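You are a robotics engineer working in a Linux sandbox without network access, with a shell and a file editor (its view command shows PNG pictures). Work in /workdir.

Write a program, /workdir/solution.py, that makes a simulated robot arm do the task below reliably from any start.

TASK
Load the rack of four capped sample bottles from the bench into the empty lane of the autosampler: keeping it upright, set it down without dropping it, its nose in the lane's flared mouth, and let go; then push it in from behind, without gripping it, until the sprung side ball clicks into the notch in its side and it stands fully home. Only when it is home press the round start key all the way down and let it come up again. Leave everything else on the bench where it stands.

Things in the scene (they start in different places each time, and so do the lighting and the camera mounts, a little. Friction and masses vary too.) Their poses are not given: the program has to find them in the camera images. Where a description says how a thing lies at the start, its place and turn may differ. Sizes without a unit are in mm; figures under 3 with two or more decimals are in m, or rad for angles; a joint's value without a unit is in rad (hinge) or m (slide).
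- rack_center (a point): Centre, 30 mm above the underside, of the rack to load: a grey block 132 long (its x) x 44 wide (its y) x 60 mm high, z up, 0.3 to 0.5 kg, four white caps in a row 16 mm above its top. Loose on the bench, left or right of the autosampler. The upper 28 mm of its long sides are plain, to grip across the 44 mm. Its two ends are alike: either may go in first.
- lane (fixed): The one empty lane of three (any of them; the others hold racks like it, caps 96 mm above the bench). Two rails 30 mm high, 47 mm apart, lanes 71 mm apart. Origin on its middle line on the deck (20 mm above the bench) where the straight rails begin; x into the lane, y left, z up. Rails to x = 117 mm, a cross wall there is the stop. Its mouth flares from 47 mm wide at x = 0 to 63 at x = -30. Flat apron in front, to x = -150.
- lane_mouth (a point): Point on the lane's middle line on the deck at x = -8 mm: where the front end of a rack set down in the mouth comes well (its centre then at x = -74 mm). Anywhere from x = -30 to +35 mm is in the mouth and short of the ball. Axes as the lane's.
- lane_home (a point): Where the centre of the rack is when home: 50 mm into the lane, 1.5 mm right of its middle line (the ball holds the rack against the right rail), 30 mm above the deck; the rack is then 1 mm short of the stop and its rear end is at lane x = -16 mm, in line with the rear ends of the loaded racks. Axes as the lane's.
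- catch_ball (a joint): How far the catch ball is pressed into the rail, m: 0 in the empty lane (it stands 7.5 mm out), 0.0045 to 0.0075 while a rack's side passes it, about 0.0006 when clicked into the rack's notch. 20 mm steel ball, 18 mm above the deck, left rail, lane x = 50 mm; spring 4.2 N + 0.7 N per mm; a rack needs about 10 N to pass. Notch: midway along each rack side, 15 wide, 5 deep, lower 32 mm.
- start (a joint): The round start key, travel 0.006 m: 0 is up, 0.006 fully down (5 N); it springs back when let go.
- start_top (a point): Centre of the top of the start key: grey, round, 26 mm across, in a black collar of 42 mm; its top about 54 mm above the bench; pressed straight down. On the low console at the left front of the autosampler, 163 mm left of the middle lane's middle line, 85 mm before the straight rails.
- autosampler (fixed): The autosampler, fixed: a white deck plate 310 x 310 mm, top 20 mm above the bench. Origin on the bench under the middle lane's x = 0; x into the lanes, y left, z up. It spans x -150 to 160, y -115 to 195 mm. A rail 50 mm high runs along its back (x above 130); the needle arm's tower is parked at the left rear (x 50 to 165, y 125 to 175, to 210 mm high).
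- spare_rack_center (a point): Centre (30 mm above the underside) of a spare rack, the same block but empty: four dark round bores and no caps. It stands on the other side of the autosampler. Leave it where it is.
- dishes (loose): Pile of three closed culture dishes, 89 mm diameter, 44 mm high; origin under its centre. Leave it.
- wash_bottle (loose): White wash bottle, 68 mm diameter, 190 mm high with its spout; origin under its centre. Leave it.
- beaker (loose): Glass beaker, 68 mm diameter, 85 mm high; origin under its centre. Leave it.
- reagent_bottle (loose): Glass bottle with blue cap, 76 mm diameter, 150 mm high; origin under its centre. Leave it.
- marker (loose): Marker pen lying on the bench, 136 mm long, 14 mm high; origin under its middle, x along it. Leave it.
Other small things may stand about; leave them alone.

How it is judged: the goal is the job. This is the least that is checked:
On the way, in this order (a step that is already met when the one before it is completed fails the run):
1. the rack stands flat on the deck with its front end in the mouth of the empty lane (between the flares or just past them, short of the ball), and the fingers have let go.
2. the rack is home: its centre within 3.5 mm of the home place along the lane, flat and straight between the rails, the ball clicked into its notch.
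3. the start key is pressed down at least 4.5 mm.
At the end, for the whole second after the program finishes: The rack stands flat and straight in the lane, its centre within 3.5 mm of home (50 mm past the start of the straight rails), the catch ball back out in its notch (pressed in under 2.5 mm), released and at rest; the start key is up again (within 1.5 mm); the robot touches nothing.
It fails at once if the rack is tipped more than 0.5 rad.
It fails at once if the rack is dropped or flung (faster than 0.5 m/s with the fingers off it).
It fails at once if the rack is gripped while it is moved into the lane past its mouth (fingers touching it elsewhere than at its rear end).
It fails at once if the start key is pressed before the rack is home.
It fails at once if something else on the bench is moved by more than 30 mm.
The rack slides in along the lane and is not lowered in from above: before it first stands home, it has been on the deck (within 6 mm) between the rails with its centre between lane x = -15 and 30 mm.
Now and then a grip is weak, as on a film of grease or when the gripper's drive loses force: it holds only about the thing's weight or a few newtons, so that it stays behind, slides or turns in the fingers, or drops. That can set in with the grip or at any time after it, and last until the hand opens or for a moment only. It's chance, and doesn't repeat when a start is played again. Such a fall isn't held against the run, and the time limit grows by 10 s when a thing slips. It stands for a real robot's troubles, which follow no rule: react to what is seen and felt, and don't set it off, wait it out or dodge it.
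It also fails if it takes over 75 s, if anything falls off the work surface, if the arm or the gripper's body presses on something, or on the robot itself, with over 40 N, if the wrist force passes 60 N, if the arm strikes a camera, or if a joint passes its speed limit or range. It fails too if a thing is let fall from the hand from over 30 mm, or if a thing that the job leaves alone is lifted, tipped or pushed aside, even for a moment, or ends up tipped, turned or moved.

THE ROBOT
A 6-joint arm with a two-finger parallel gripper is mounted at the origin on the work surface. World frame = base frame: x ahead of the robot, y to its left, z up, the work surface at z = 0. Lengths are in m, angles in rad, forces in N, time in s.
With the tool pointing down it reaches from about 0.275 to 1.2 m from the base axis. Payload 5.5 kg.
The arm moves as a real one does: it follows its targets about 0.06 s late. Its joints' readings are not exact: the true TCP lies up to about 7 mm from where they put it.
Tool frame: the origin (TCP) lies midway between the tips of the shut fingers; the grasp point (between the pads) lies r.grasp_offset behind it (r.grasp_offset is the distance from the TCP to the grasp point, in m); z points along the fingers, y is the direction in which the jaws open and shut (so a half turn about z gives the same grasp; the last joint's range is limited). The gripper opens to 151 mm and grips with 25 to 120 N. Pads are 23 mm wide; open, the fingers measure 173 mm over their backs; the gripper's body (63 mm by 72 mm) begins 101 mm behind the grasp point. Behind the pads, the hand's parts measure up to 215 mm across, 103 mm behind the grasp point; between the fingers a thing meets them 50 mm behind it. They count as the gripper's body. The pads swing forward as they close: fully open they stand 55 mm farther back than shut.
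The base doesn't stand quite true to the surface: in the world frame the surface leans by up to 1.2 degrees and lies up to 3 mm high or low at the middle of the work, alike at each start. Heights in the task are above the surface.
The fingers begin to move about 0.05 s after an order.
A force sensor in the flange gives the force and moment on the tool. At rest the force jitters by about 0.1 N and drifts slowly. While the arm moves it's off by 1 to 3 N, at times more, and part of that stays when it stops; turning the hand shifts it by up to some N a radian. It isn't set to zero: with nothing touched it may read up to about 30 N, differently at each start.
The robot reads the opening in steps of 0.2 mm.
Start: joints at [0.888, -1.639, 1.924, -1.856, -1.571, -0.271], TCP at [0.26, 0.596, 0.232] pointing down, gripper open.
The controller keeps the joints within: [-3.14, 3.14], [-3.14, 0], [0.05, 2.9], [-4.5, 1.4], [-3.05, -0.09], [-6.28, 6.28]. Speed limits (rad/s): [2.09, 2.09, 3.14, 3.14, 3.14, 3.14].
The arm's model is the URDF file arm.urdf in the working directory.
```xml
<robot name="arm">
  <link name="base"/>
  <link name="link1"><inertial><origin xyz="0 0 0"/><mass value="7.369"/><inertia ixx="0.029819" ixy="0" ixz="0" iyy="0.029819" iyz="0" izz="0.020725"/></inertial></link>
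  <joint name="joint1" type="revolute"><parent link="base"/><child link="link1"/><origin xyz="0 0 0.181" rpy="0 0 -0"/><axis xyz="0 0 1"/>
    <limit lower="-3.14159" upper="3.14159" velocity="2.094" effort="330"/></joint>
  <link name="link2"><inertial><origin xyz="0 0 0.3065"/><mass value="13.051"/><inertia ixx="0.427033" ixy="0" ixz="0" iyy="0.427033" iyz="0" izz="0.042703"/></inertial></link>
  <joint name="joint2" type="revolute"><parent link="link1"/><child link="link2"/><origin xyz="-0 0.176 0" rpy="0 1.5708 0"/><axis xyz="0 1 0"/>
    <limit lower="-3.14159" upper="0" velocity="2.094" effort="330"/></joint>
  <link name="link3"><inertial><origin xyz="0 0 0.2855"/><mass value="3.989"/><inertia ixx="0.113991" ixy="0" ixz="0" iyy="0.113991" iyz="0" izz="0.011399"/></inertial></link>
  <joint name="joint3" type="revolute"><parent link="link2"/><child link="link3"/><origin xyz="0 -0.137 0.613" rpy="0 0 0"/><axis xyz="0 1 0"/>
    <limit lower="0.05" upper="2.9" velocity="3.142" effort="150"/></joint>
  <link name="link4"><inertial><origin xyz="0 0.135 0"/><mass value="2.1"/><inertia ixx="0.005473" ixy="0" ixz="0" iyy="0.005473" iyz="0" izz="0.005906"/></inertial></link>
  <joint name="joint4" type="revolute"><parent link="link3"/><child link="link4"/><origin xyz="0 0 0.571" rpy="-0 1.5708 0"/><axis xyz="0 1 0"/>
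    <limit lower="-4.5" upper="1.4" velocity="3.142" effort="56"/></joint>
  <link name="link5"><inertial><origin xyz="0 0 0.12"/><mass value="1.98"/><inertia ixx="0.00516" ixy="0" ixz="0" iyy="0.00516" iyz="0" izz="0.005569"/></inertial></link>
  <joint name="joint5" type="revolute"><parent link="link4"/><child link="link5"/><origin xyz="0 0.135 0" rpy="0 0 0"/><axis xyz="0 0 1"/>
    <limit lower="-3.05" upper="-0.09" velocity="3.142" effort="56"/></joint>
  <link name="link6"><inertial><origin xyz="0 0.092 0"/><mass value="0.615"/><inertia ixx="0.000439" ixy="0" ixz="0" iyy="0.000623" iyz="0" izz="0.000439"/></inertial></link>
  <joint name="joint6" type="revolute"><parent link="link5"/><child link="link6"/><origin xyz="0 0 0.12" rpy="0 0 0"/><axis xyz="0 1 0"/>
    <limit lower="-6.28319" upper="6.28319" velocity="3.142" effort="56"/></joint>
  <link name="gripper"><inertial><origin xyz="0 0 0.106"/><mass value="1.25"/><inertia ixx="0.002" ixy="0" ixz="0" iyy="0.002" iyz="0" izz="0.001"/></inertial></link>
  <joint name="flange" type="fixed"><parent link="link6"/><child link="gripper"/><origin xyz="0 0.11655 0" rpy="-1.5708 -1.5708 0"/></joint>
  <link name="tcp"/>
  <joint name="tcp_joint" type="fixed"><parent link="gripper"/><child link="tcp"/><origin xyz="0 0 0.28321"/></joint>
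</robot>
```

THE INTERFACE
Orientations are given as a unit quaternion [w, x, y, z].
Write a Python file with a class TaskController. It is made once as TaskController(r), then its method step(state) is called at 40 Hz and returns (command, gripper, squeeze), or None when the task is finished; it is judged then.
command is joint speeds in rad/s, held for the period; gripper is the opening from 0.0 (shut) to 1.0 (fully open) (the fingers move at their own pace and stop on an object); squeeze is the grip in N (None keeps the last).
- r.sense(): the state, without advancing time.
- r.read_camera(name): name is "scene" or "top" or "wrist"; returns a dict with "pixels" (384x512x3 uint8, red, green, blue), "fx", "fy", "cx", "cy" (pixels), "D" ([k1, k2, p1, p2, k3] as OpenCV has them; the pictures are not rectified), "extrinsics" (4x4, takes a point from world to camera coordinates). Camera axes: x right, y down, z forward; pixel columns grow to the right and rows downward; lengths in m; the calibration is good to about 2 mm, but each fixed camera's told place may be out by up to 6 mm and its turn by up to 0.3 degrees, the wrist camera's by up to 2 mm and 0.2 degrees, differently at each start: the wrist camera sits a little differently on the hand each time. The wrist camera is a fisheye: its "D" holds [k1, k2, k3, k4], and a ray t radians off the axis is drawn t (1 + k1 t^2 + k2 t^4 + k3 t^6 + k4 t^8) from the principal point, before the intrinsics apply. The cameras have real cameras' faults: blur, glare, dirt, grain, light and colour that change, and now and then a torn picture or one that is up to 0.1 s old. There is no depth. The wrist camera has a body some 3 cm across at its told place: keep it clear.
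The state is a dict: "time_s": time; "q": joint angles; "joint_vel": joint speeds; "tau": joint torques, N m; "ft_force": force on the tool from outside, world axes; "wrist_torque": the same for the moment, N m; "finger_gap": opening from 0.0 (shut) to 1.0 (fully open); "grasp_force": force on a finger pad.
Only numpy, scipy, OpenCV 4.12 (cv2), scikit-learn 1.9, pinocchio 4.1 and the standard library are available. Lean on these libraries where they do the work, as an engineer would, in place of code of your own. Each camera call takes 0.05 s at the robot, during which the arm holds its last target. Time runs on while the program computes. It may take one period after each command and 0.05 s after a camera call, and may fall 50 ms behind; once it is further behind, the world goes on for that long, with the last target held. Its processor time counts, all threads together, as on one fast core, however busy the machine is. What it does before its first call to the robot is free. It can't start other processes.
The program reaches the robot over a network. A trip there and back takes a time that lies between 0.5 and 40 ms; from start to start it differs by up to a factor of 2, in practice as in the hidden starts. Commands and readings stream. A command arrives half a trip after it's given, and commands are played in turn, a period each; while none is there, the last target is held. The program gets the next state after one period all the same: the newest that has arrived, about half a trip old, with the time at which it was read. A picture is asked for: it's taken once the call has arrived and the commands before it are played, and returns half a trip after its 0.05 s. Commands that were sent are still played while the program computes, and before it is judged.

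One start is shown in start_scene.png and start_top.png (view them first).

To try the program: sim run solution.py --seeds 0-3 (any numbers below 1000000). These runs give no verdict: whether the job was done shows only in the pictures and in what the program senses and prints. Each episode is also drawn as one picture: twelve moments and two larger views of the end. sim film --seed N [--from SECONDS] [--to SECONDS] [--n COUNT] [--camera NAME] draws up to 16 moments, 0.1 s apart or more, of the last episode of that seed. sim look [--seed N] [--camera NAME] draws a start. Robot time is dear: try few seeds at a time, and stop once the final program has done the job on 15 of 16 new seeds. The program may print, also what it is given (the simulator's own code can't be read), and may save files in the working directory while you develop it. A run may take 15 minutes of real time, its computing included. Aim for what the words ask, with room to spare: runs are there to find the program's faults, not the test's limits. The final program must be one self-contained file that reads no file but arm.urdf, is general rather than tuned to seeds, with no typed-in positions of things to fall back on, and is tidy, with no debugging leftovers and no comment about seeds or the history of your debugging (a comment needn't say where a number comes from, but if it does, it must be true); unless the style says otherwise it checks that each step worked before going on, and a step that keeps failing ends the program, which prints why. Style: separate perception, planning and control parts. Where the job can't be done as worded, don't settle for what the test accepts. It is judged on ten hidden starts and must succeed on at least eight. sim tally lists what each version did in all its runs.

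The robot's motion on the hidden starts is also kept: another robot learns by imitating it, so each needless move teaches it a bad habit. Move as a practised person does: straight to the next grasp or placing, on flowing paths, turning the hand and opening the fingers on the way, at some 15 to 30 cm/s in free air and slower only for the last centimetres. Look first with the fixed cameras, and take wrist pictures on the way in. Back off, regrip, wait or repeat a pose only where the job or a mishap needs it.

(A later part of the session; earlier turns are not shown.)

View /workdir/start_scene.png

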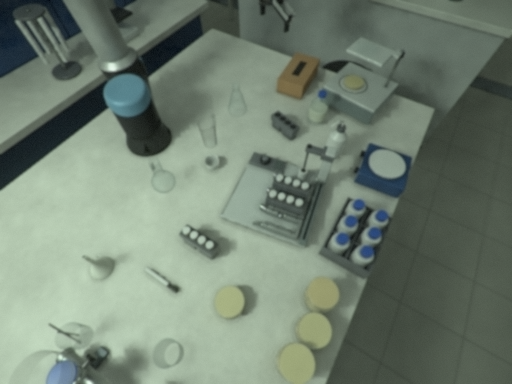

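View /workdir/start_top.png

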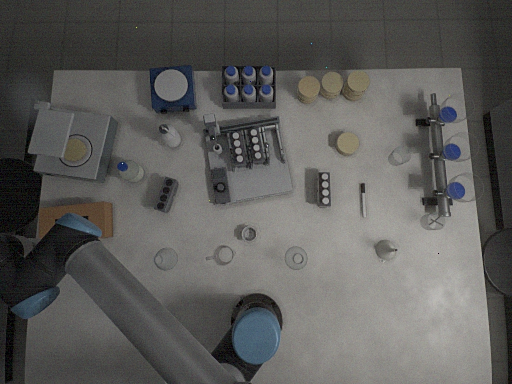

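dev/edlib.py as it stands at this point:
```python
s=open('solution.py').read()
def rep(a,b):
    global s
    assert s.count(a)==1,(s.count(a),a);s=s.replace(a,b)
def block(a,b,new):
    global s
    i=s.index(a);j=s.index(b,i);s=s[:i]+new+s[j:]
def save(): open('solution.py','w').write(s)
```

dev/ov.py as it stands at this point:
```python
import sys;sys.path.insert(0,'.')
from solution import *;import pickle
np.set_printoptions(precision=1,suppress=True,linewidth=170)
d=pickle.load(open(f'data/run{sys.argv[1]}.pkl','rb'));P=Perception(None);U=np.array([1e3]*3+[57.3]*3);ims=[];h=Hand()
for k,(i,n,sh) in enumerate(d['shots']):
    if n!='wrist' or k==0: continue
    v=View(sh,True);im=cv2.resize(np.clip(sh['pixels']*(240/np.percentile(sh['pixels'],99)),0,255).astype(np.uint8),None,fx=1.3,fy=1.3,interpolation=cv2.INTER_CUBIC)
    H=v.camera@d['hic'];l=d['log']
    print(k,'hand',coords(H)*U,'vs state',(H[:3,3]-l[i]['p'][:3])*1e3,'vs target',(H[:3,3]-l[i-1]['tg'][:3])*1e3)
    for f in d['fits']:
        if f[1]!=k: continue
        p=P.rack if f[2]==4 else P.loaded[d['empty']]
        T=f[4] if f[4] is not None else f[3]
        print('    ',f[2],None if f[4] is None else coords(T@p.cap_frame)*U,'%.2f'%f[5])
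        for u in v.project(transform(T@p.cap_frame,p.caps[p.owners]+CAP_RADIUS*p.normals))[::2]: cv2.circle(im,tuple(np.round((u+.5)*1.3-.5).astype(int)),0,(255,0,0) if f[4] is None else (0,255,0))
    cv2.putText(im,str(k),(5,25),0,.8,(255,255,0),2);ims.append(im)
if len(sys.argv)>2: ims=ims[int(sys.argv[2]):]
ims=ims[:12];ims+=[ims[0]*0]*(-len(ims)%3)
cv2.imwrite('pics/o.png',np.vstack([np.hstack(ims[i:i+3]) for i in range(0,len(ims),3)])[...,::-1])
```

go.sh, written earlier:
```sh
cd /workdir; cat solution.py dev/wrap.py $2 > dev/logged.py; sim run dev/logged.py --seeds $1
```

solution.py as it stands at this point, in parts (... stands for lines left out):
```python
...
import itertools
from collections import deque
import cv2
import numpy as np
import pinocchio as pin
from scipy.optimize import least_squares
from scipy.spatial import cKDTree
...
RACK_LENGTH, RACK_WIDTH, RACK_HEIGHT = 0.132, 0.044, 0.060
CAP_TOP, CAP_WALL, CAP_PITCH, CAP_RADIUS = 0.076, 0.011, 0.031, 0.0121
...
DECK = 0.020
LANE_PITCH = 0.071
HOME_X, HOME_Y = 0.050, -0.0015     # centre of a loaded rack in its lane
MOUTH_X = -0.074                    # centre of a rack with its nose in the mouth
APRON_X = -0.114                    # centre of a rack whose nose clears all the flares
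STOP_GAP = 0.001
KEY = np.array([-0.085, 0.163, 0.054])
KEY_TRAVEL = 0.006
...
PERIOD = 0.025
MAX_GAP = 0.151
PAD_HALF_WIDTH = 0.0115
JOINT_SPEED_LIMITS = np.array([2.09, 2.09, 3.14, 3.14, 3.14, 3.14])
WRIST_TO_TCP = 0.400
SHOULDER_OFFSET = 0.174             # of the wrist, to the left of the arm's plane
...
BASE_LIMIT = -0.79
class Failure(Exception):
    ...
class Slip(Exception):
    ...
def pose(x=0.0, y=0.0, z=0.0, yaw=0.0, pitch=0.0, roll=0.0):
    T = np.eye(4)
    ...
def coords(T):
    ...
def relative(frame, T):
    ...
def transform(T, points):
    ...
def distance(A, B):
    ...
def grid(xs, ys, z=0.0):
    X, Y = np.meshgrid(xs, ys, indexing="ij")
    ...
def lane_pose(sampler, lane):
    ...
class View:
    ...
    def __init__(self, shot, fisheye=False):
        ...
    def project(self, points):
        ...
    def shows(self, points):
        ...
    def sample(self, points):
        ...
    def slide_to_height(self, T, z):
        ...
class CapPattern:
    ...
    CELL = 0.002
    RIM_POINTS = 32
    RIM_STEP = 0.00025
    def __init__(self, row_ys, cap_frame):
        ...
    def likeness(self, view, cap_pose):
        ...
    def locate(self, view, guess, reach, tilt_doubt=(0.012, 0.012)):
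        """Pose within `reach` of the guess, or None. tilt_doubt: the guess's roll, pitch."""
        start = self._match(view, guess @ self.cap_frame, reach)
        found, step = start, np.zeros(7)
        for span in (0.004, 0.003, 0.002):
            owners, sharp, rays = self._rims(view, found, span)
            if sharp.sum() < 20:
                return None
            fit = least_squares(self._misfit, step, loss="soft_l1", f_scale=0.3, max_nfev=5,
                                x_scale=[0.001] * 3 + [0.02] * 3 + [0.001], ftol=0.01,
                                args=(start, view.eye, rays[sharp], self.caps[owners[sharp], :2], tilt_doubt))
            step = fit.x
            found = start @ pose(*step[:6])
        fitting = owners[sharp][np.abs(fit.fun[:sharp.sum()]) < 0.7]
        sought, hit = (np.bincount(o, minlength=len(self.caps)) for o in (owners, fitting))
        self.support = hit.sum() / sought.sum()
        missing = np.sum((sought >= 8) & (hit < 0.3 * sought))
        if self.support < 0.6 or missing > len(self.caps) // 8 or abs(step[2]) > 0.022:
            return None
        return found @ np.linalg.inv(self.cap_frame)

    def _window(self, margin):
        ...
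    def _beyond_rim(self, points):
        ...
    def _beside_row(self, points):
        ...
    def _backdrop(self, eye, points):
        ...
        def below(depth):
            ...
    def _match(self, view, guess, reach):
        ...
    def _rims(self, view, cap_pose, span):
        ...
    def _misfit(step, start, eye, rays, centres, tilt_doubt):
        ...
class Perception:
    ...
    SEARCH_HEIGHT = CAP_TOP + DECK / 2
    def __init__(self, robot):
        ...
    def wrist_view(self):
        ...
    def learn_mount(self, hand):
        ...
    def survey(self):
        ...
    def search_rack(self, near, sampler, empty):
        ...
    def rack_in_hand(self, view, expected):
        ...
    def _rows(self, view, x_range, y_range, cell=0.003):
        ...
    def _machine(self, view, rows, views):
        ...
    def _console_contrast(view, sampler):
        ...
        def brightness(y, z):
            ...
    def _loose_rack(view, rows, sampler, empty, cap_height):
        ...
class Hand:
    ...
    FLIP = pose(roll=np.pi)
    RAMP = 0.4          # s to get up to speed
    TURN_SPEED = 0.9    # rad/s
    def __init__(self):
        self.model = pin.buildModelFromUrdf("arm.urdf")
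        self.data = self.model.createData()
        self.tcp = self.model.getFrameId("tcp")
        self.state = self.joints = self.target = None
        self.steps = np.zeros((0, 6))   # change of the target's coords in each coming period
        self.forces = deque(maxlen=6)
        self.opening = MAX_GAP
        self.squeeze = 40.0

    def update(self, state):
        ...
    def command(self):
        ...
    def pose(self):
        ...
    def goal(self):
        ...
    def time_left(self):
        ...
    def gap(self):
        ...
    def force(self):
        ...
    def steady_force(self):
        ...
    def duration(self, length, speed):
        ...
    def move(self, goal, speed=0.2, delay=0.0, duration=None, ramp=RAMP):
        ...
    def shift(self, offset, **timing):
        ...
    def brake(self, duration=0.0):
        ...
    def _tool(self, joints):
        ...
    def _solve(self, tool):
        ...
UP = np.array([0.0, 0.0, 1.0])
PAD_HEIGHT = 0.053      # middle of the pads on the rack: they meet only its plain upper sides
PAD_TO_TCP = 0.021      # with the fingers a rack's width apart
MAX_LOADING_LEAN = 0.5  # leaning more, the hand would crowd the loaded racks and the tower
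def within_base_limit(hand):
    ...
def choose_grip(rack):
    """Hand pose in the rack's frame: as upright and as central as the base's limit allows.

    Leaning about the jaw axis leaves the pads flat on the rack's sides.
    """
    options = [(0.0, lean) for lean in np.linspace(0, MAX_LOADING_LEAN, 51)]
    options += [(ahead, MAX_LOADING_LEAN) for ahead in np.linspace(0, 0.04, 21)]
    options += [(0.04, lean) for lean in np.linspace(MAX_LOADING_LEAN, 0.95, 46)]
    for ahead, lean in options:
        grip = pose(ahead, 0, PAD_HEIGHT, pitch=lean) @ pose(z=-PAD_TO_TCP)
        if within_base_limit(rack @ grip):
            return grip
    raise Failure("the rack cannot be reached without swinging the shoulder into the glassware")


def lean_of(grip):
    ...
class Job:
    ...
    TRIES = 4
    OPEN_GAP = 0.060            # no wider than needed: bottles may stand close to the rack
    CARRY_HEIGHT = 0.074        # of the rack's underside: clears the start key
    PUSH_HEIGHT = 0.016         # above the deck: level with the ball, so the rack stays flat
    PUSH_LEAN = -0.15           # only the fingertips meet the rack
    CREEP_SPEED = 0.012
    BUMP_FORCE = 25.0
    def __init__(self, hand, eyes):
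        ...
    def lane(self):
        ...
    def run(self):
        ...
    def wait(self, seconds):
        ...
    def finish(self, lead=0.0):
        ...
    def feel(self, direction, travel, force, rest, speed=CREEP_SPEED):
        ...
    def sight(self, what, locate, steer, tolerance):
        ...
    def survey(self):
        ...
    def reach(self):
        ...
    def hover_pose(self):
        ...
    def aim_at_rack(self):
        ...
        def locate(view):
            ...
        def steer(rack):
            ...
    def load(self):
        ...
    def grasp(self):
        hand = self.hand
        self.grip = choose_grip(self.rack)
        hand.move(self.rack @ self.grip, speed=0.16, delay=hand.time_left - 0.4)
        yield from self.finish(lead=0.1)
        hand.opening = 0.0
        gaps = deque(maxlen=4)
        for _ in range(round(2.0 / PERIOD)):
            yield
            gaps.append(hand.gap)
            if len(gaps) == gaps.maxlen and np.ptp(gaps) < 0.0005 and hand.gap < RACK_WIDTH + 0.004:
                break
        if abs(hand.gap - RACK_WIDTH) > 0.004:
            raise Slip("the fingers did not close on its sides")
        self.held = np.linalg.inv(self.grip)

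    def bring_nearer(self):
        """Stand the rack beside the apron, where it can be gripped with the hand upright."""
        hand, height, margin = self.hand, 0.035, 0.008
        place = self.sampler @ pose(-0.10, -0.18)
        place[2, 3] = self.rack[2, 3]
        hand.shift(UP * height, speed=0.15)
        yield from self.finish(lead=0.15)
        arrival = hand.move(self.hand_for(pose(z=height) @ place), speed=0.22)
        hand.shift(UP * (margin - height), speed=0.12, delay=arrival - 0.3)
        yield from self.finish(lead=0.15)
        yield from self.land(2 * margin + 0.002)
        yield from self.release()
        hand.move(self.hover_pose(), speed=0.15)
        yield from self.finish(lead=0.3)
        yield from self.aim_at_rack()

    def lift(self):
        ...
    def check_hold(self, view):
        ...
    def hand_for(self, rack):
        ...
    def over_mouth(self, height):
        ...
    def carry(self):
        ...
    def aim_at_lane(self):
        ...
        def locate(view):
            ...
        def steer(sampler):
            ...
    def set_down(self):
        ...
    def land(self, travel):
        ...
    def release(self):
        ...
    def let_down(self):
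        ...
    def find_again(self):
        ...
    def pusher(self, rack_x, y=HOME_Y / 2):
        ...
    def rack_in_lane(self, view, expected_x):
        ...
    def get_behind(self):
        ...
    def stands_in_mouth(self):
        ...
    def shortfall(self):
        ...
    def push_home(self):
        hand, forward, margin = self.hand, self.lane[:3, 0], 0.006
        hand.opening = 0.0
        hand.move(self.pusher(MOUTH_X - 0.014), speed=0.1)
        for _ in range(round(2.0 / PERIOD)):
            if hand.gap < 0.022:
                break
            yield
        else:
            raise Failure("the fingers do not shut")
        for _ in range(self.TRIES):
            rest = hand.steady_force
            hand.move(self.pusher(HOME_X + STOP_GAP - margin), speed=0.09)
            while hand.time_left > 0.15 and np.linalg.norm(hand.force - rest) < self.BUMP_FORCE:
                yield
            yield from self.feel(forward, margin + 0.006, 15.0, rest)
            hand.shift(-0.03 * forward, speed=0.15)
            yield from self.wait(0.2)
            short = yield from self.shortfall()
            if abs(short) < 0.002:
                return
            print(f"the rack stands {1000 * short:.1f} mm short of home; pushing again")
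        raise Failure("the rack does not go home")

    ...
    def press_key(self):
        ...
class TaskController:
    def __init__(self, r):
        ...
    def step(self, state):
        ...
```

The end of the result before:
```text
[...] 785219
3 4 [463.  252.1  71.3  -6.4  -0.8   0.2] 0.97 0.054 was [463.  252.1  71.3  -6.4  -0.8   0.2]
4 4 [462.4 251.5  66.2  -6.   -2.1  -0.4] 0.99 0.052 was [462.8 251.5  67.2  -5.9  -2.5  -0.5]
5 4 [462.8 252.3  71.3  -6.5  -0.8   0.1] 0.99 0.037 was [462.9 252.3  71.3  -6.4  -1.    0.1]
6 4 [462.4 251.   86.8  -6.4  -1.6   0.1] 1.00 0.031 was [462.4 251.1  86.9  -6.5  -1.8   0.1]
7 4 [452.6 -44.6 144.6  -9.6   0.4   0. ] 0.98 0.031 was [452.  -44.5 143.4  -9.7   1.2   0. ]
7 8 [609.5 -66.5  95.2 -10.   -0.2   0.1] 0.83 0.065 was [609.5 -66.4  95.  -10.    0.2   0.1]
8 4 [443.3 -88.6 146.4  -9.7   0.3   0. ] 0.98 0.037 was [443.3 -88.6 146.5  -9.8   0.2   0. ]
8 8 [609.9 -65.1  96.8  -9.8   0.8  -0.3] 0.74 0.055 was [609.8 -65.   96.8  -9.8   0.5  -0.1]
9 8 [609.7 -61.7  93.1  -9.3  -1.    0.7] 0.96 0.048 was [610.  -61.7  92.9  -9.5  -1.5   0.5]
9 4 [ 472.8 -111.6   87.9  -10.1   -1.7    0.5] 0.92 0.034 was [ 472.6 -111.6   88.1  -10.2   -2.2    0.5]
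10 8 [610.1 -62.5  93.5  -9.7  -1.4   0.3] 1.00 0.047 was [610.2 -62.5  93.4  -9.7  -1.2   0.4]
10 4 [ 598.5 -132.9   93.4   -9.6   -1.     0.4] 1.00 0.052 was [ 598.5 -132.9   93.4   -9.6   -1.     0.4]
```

```bash
cd /workdir; cat > dev/ed4.py <<'E'
from edlib import *
rep("self.support < 0.6 or","self.support < 0.7 or")
rep("np.linspace(0, 0.04, 21)","np.linspace(0, 0.045, 16)")
rep("[(0.04, lean) for","[(0.045, lean) for")
rep('''        hand.shift(UP * height, speed=0.15)
''','''        hand.squeeze = 90.0     # it is held well off its centre
        hand.shift(UP * height, speed=0.15)
''')
rep('''        hand.opening = 0.0
        gaps =''','''        hand.opening, hand.squeeze = 0.0, 40.0
        gaps =''')
rep("self.squeeze = 40.0","self.squeeze = None")
save()
E
PYTHONPATH=dev python3 dev/ed4.py; sh dev/go.sh 0-1; sim tally | tail -2
```

```text
seed 0: ran (20.92 s)
  peaks (forces smoothed over 0.04 s; joint_speed as a share of its limit): {'wrist_N': 31.64, 'joint_speed': 0.41}
  printed:
    giving up: the hand ran into something
    log 862241 lane -1
seed 1: ran (10.67 s)
  peaks (forces smoothed over 0.04 s; joint_speed as a share of its limit): {'wrist_N': 40.72, 'joint_speed': 0.35}
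  printed:
    the rack slipped (it is not seen between the fingers); taking it up again
    giving up: the hand ran into something
    log 561565 lane 0
seed 0 drawn, picture: /workdir/pics/film_45_0.png
seed 1 drawn, picture: /workdir/pics/film_45_1.png
2 run
version 7, dev/logged.py: 2 runs, on seeds 0-1; peak wrist force 41 N, highest fall 0 mm, largest shift of a thing to be left alone 0 mm
The program as it stands hasn't run.
```

```bash
cd /workdir; python3 dev/an.py 561565; python3 dev/ov.py 561565 >/dev/null; cp pics/o.png pics/a.png; cp pics/plot.png pics/plota.png; python3 dev/an.py 862241; python3 dev/ov.py 862241 > /dev/null
```

View /workdir/pics/a.png

View /workdir/pics/plota.png

View /workdir/pics/plot.png

```text
0 0.00 reach/finish/wait [-198.4  650.   215.5   55.8    0.    -0. ] gap 151.1
136 3.56 reach/aim_at_rack/sight/wait [-247.7 -201.8  192.   -19.7   23.4   -0. ] gap 60.1
      fit 3 4 [-240.  -220.2  -20.8  -19.8   -0.3    0. ] [  97.   -14.6 -189.9   -0.1  -23.7    0.1] 0.95 0.042
143 3.78 load/grasp/finish/wait [-248.  -205.6  160.8  -19.8   23.9   -0. ] gap 60.1
      fit 4 4 [-239.8 -220.1  -20.   -19.7   -0.1    0. ] [  84.9  -10.9 -160.2    0.1  -24.     0. ] 0.89 0.090
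184 4.86 load/grasp [-248.7 -216.8   16.6  -19.7   25.8    0. ] gap 60.1
194 5.11 load/lift/wait [-248.4 -217.3   14.3  -19.7   25.7   -0. ] gap 42.9
207 5.43 load/carry/finish/wait [-248.8 -216.5   29.5  -19.7   25.8    0.1] gap 42.9
      fit 5 4 [-244.2 -217.3   -4.8  -19.4    0.3    0. ] [ 19.6   0.7 -30.    0.4 -25.5  -0.2] 1.00 0.036
262 6.87 load/aim_at_lane/sight/wait [-87.7  -0.5  83.2  -0.3  25.5   0. ] gap 42.9
      fit 6 4 None None 0.00 0.016
      fit 7 4 None None 0.00 0.012
276 7.32 load/let_down/wait [-78.9  -0.6  81.3  -0.3  25.5   0. ] gap 42.9
      fit 8 4 None None 0.58 0.036
280 7.47 load/let_down/feel [-78.9  -0.6  81.3  -0.3  25.5   0. ] gap 42.9
346 9.12 load/let_down/release [-78.9  -0.6  34.7  -0.3  25.5   0. ] gap 42.9
351 9.25 load/find_again/finish/wait [-78.6  -0.7  33.7  -0.3  25.5   0. ] gap 53.1
356 9.38  [-78.8  -0.7  33.8  -0.3  25.4   0. ] gap 60.1
0 0.00 reach/finish/wait [-441.8  646.5  219.5   77.6    0.4    0.9] gap 151.1
152 3.96 reach/aim_at_rack/sight/wait [ -86.2 -251.5  215.6   -9.8   48.4   -0.5] gap 60.1
      fit 3 4 [-128.  -254.5  -20.4   -8.2    0.8   -0.3] [ 149.5   -8.3 -187.2    1.8  -47.7   -1.3] 1.00 0.036
159 4.19 load/grasp/finish/wait [ -87.9 -254.1  205.8   -9.6   49.    -0.6] gap 60.1
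      fit 4 4 [-128.  -254.3  -19.4   -8.2    0.9   -0.3] [ 144.    -5.2 -177.6    1.5  -48.    -1.1] 0.97 0.032
210 5.52 load/grasp [ -98.7 -258.2   21.9   -8.6   50.3   -0.5] gap 60.1
220 5.77 load/bring_nearer/finish/wait [ -98.5 -258.3   19.4   -8.6   50.2   -0.5] gap 43.1
287 7.44 load/bring_nearer/land/feel [ -71.1 -110.    31.6    0.7   50.3   -0.3] gap 41.8
316 8.17 load/bring_nearer/release [ -71.2 -110.1   18.8    0.7   50.3   -0.3] gap 41.8
321 8.29 load/bring_nearer/finish/wait [ -71.2 -110.1   18.4    0.7   50.3   -0.3] gap 52.2
361 9.29 load/bring_nearer/aim_at_rack/sight/wait [ -95.1 -110.3   74.9    0.8   11.1   -0.2] gap 60.1
      fit 5 4 [ -98.1 -111.3  -20.     1.1    0.5   -0.2] [ 15.3  -0.6 -93.8   0.2 -10.6  -0. ] 0.90 0.036
368 9.52 load/grasp/finish/wait [ -97.3 -110.7   84.2    1.     4.3   -0.2] gap 60.1
      fit 6 4 [ -97.8 -111.3  -20.2    1.1    0.7   -0.2] [   7.3   -0.3 -104.     0.    -3.6   -0. ] 0.98 0.036
399 10.35 load/grasp [ -98.5 -111.    14.2    1.     3.    -0.1] gap 60.1
409 10.60 load/lift/wait [ -98.  -111.4   12.     1.     3.    -0.2] gap 42.9
422 10.93 load/carry/finish/wait [ -98.6 -110.8   27.1    1.     3.1   -0.1] gap 42.8
      fit 7 4 [ -95.2 -111.9   -1.7    1.    -0.5   -0.1] [  4.9  -1.1 -28.6  -0.   -3.6  -0. ] 1.00 0.032
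459 11.90 load/aim_at_lane/sight/wait [-87.2   0.2  75.5   0.9   4.6  -0.2] gap 42.8
      fit 8 4 [-84.2  -1.   46.6   0.9   0.8  -0.2] [  5.3  -1.1 -28.6  -0.   -3.8  -0. ] 1.00 0.028
      fit 8 8 [  0.9  69.1 -17.1   0.1   0.7  -0.3] None 0.97 0.044
466 12.12 load/set_down/finish/wait [-77.4  -0.   72.    0.6   4.6  -0.2] gap 42.8
      fit 9 4 [-73.8  -1.3  43.2   0.5   0.6  -0.2] [  5.6  -1.2 -28.3  -0.1  -3.9  -0. ] 1.00 0.032
      fit 9 8 [  0.3  69.8 -18.   -0.    0.4  -0.3] None 1.00 0.048
484 12.63 load/set_down/land/feel [-76.9   0.2  44.7   0.    4.4  -0.3] gap 42.8
499 13.01 load/set_down/release [-77.3   0.4  32.5   0.    4.4  -0.3] gap 42.9
504 13.13 load/get_behind/finish/wait [-77.1   0.3  32.1   0.    4.3  -0.3] gap 53.1
532 13.83 load/stands_in_mouth/wait [-157.9    0.5   32.5    0.    -7.1   -0.3] gap 60.1
      fit 10 4 [-84.1  -0.4   7.3  -0.3   6.6  -0.3] [ 70.2  -0.7 -34.2  -0.2  13.7  -0. ] 0.76 0.032
536 13.98 push_home [-163.8    0.3   32.8    0.    -8.    -0.3] gap 60.1
      fit 11 4 [-75.2  -0.4  -0.2  -0.1   0.1  -0.3] [ 83.1  -0.4 -45.1  -0.1   8.1  -0. ] 1.00 0.032
618 16.09 push_home/feel [-34.3  -1.9  18.6   0.   -8.2  -0.3] gap 0.0
643 16.72 push_home/wait [-26.2  -1.8  18.3   0.   -8.1  -0.3] gap 0.0
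651 16.92 press_key/finish/wait [-28.3  -1.8  18.6   0.   -8.2  -0.3] gap 0.0
      fit 12 8 [  0.  71. -20.   0.   0.   0.] None 1.00 0.044
      fit 12 4 [50.5 -1.9 -0.  -0.1 -0.3 -0. ] [ 75.4   0.1 -29.7  -0.1   7.9   0.3] 1.00 0.032
723 18.77 press_key/feel [-85.  234.   43.7   0.   -0.   -0. ] gap -0.0
755 19.57 press_key/finish/wait [-84.9 234.   27.8  -0.   -0.   -0. ] gap 0.0
757 19.62  [-84.8 234.   27.5   0.   -0.   -0. ] gap 0.0
```

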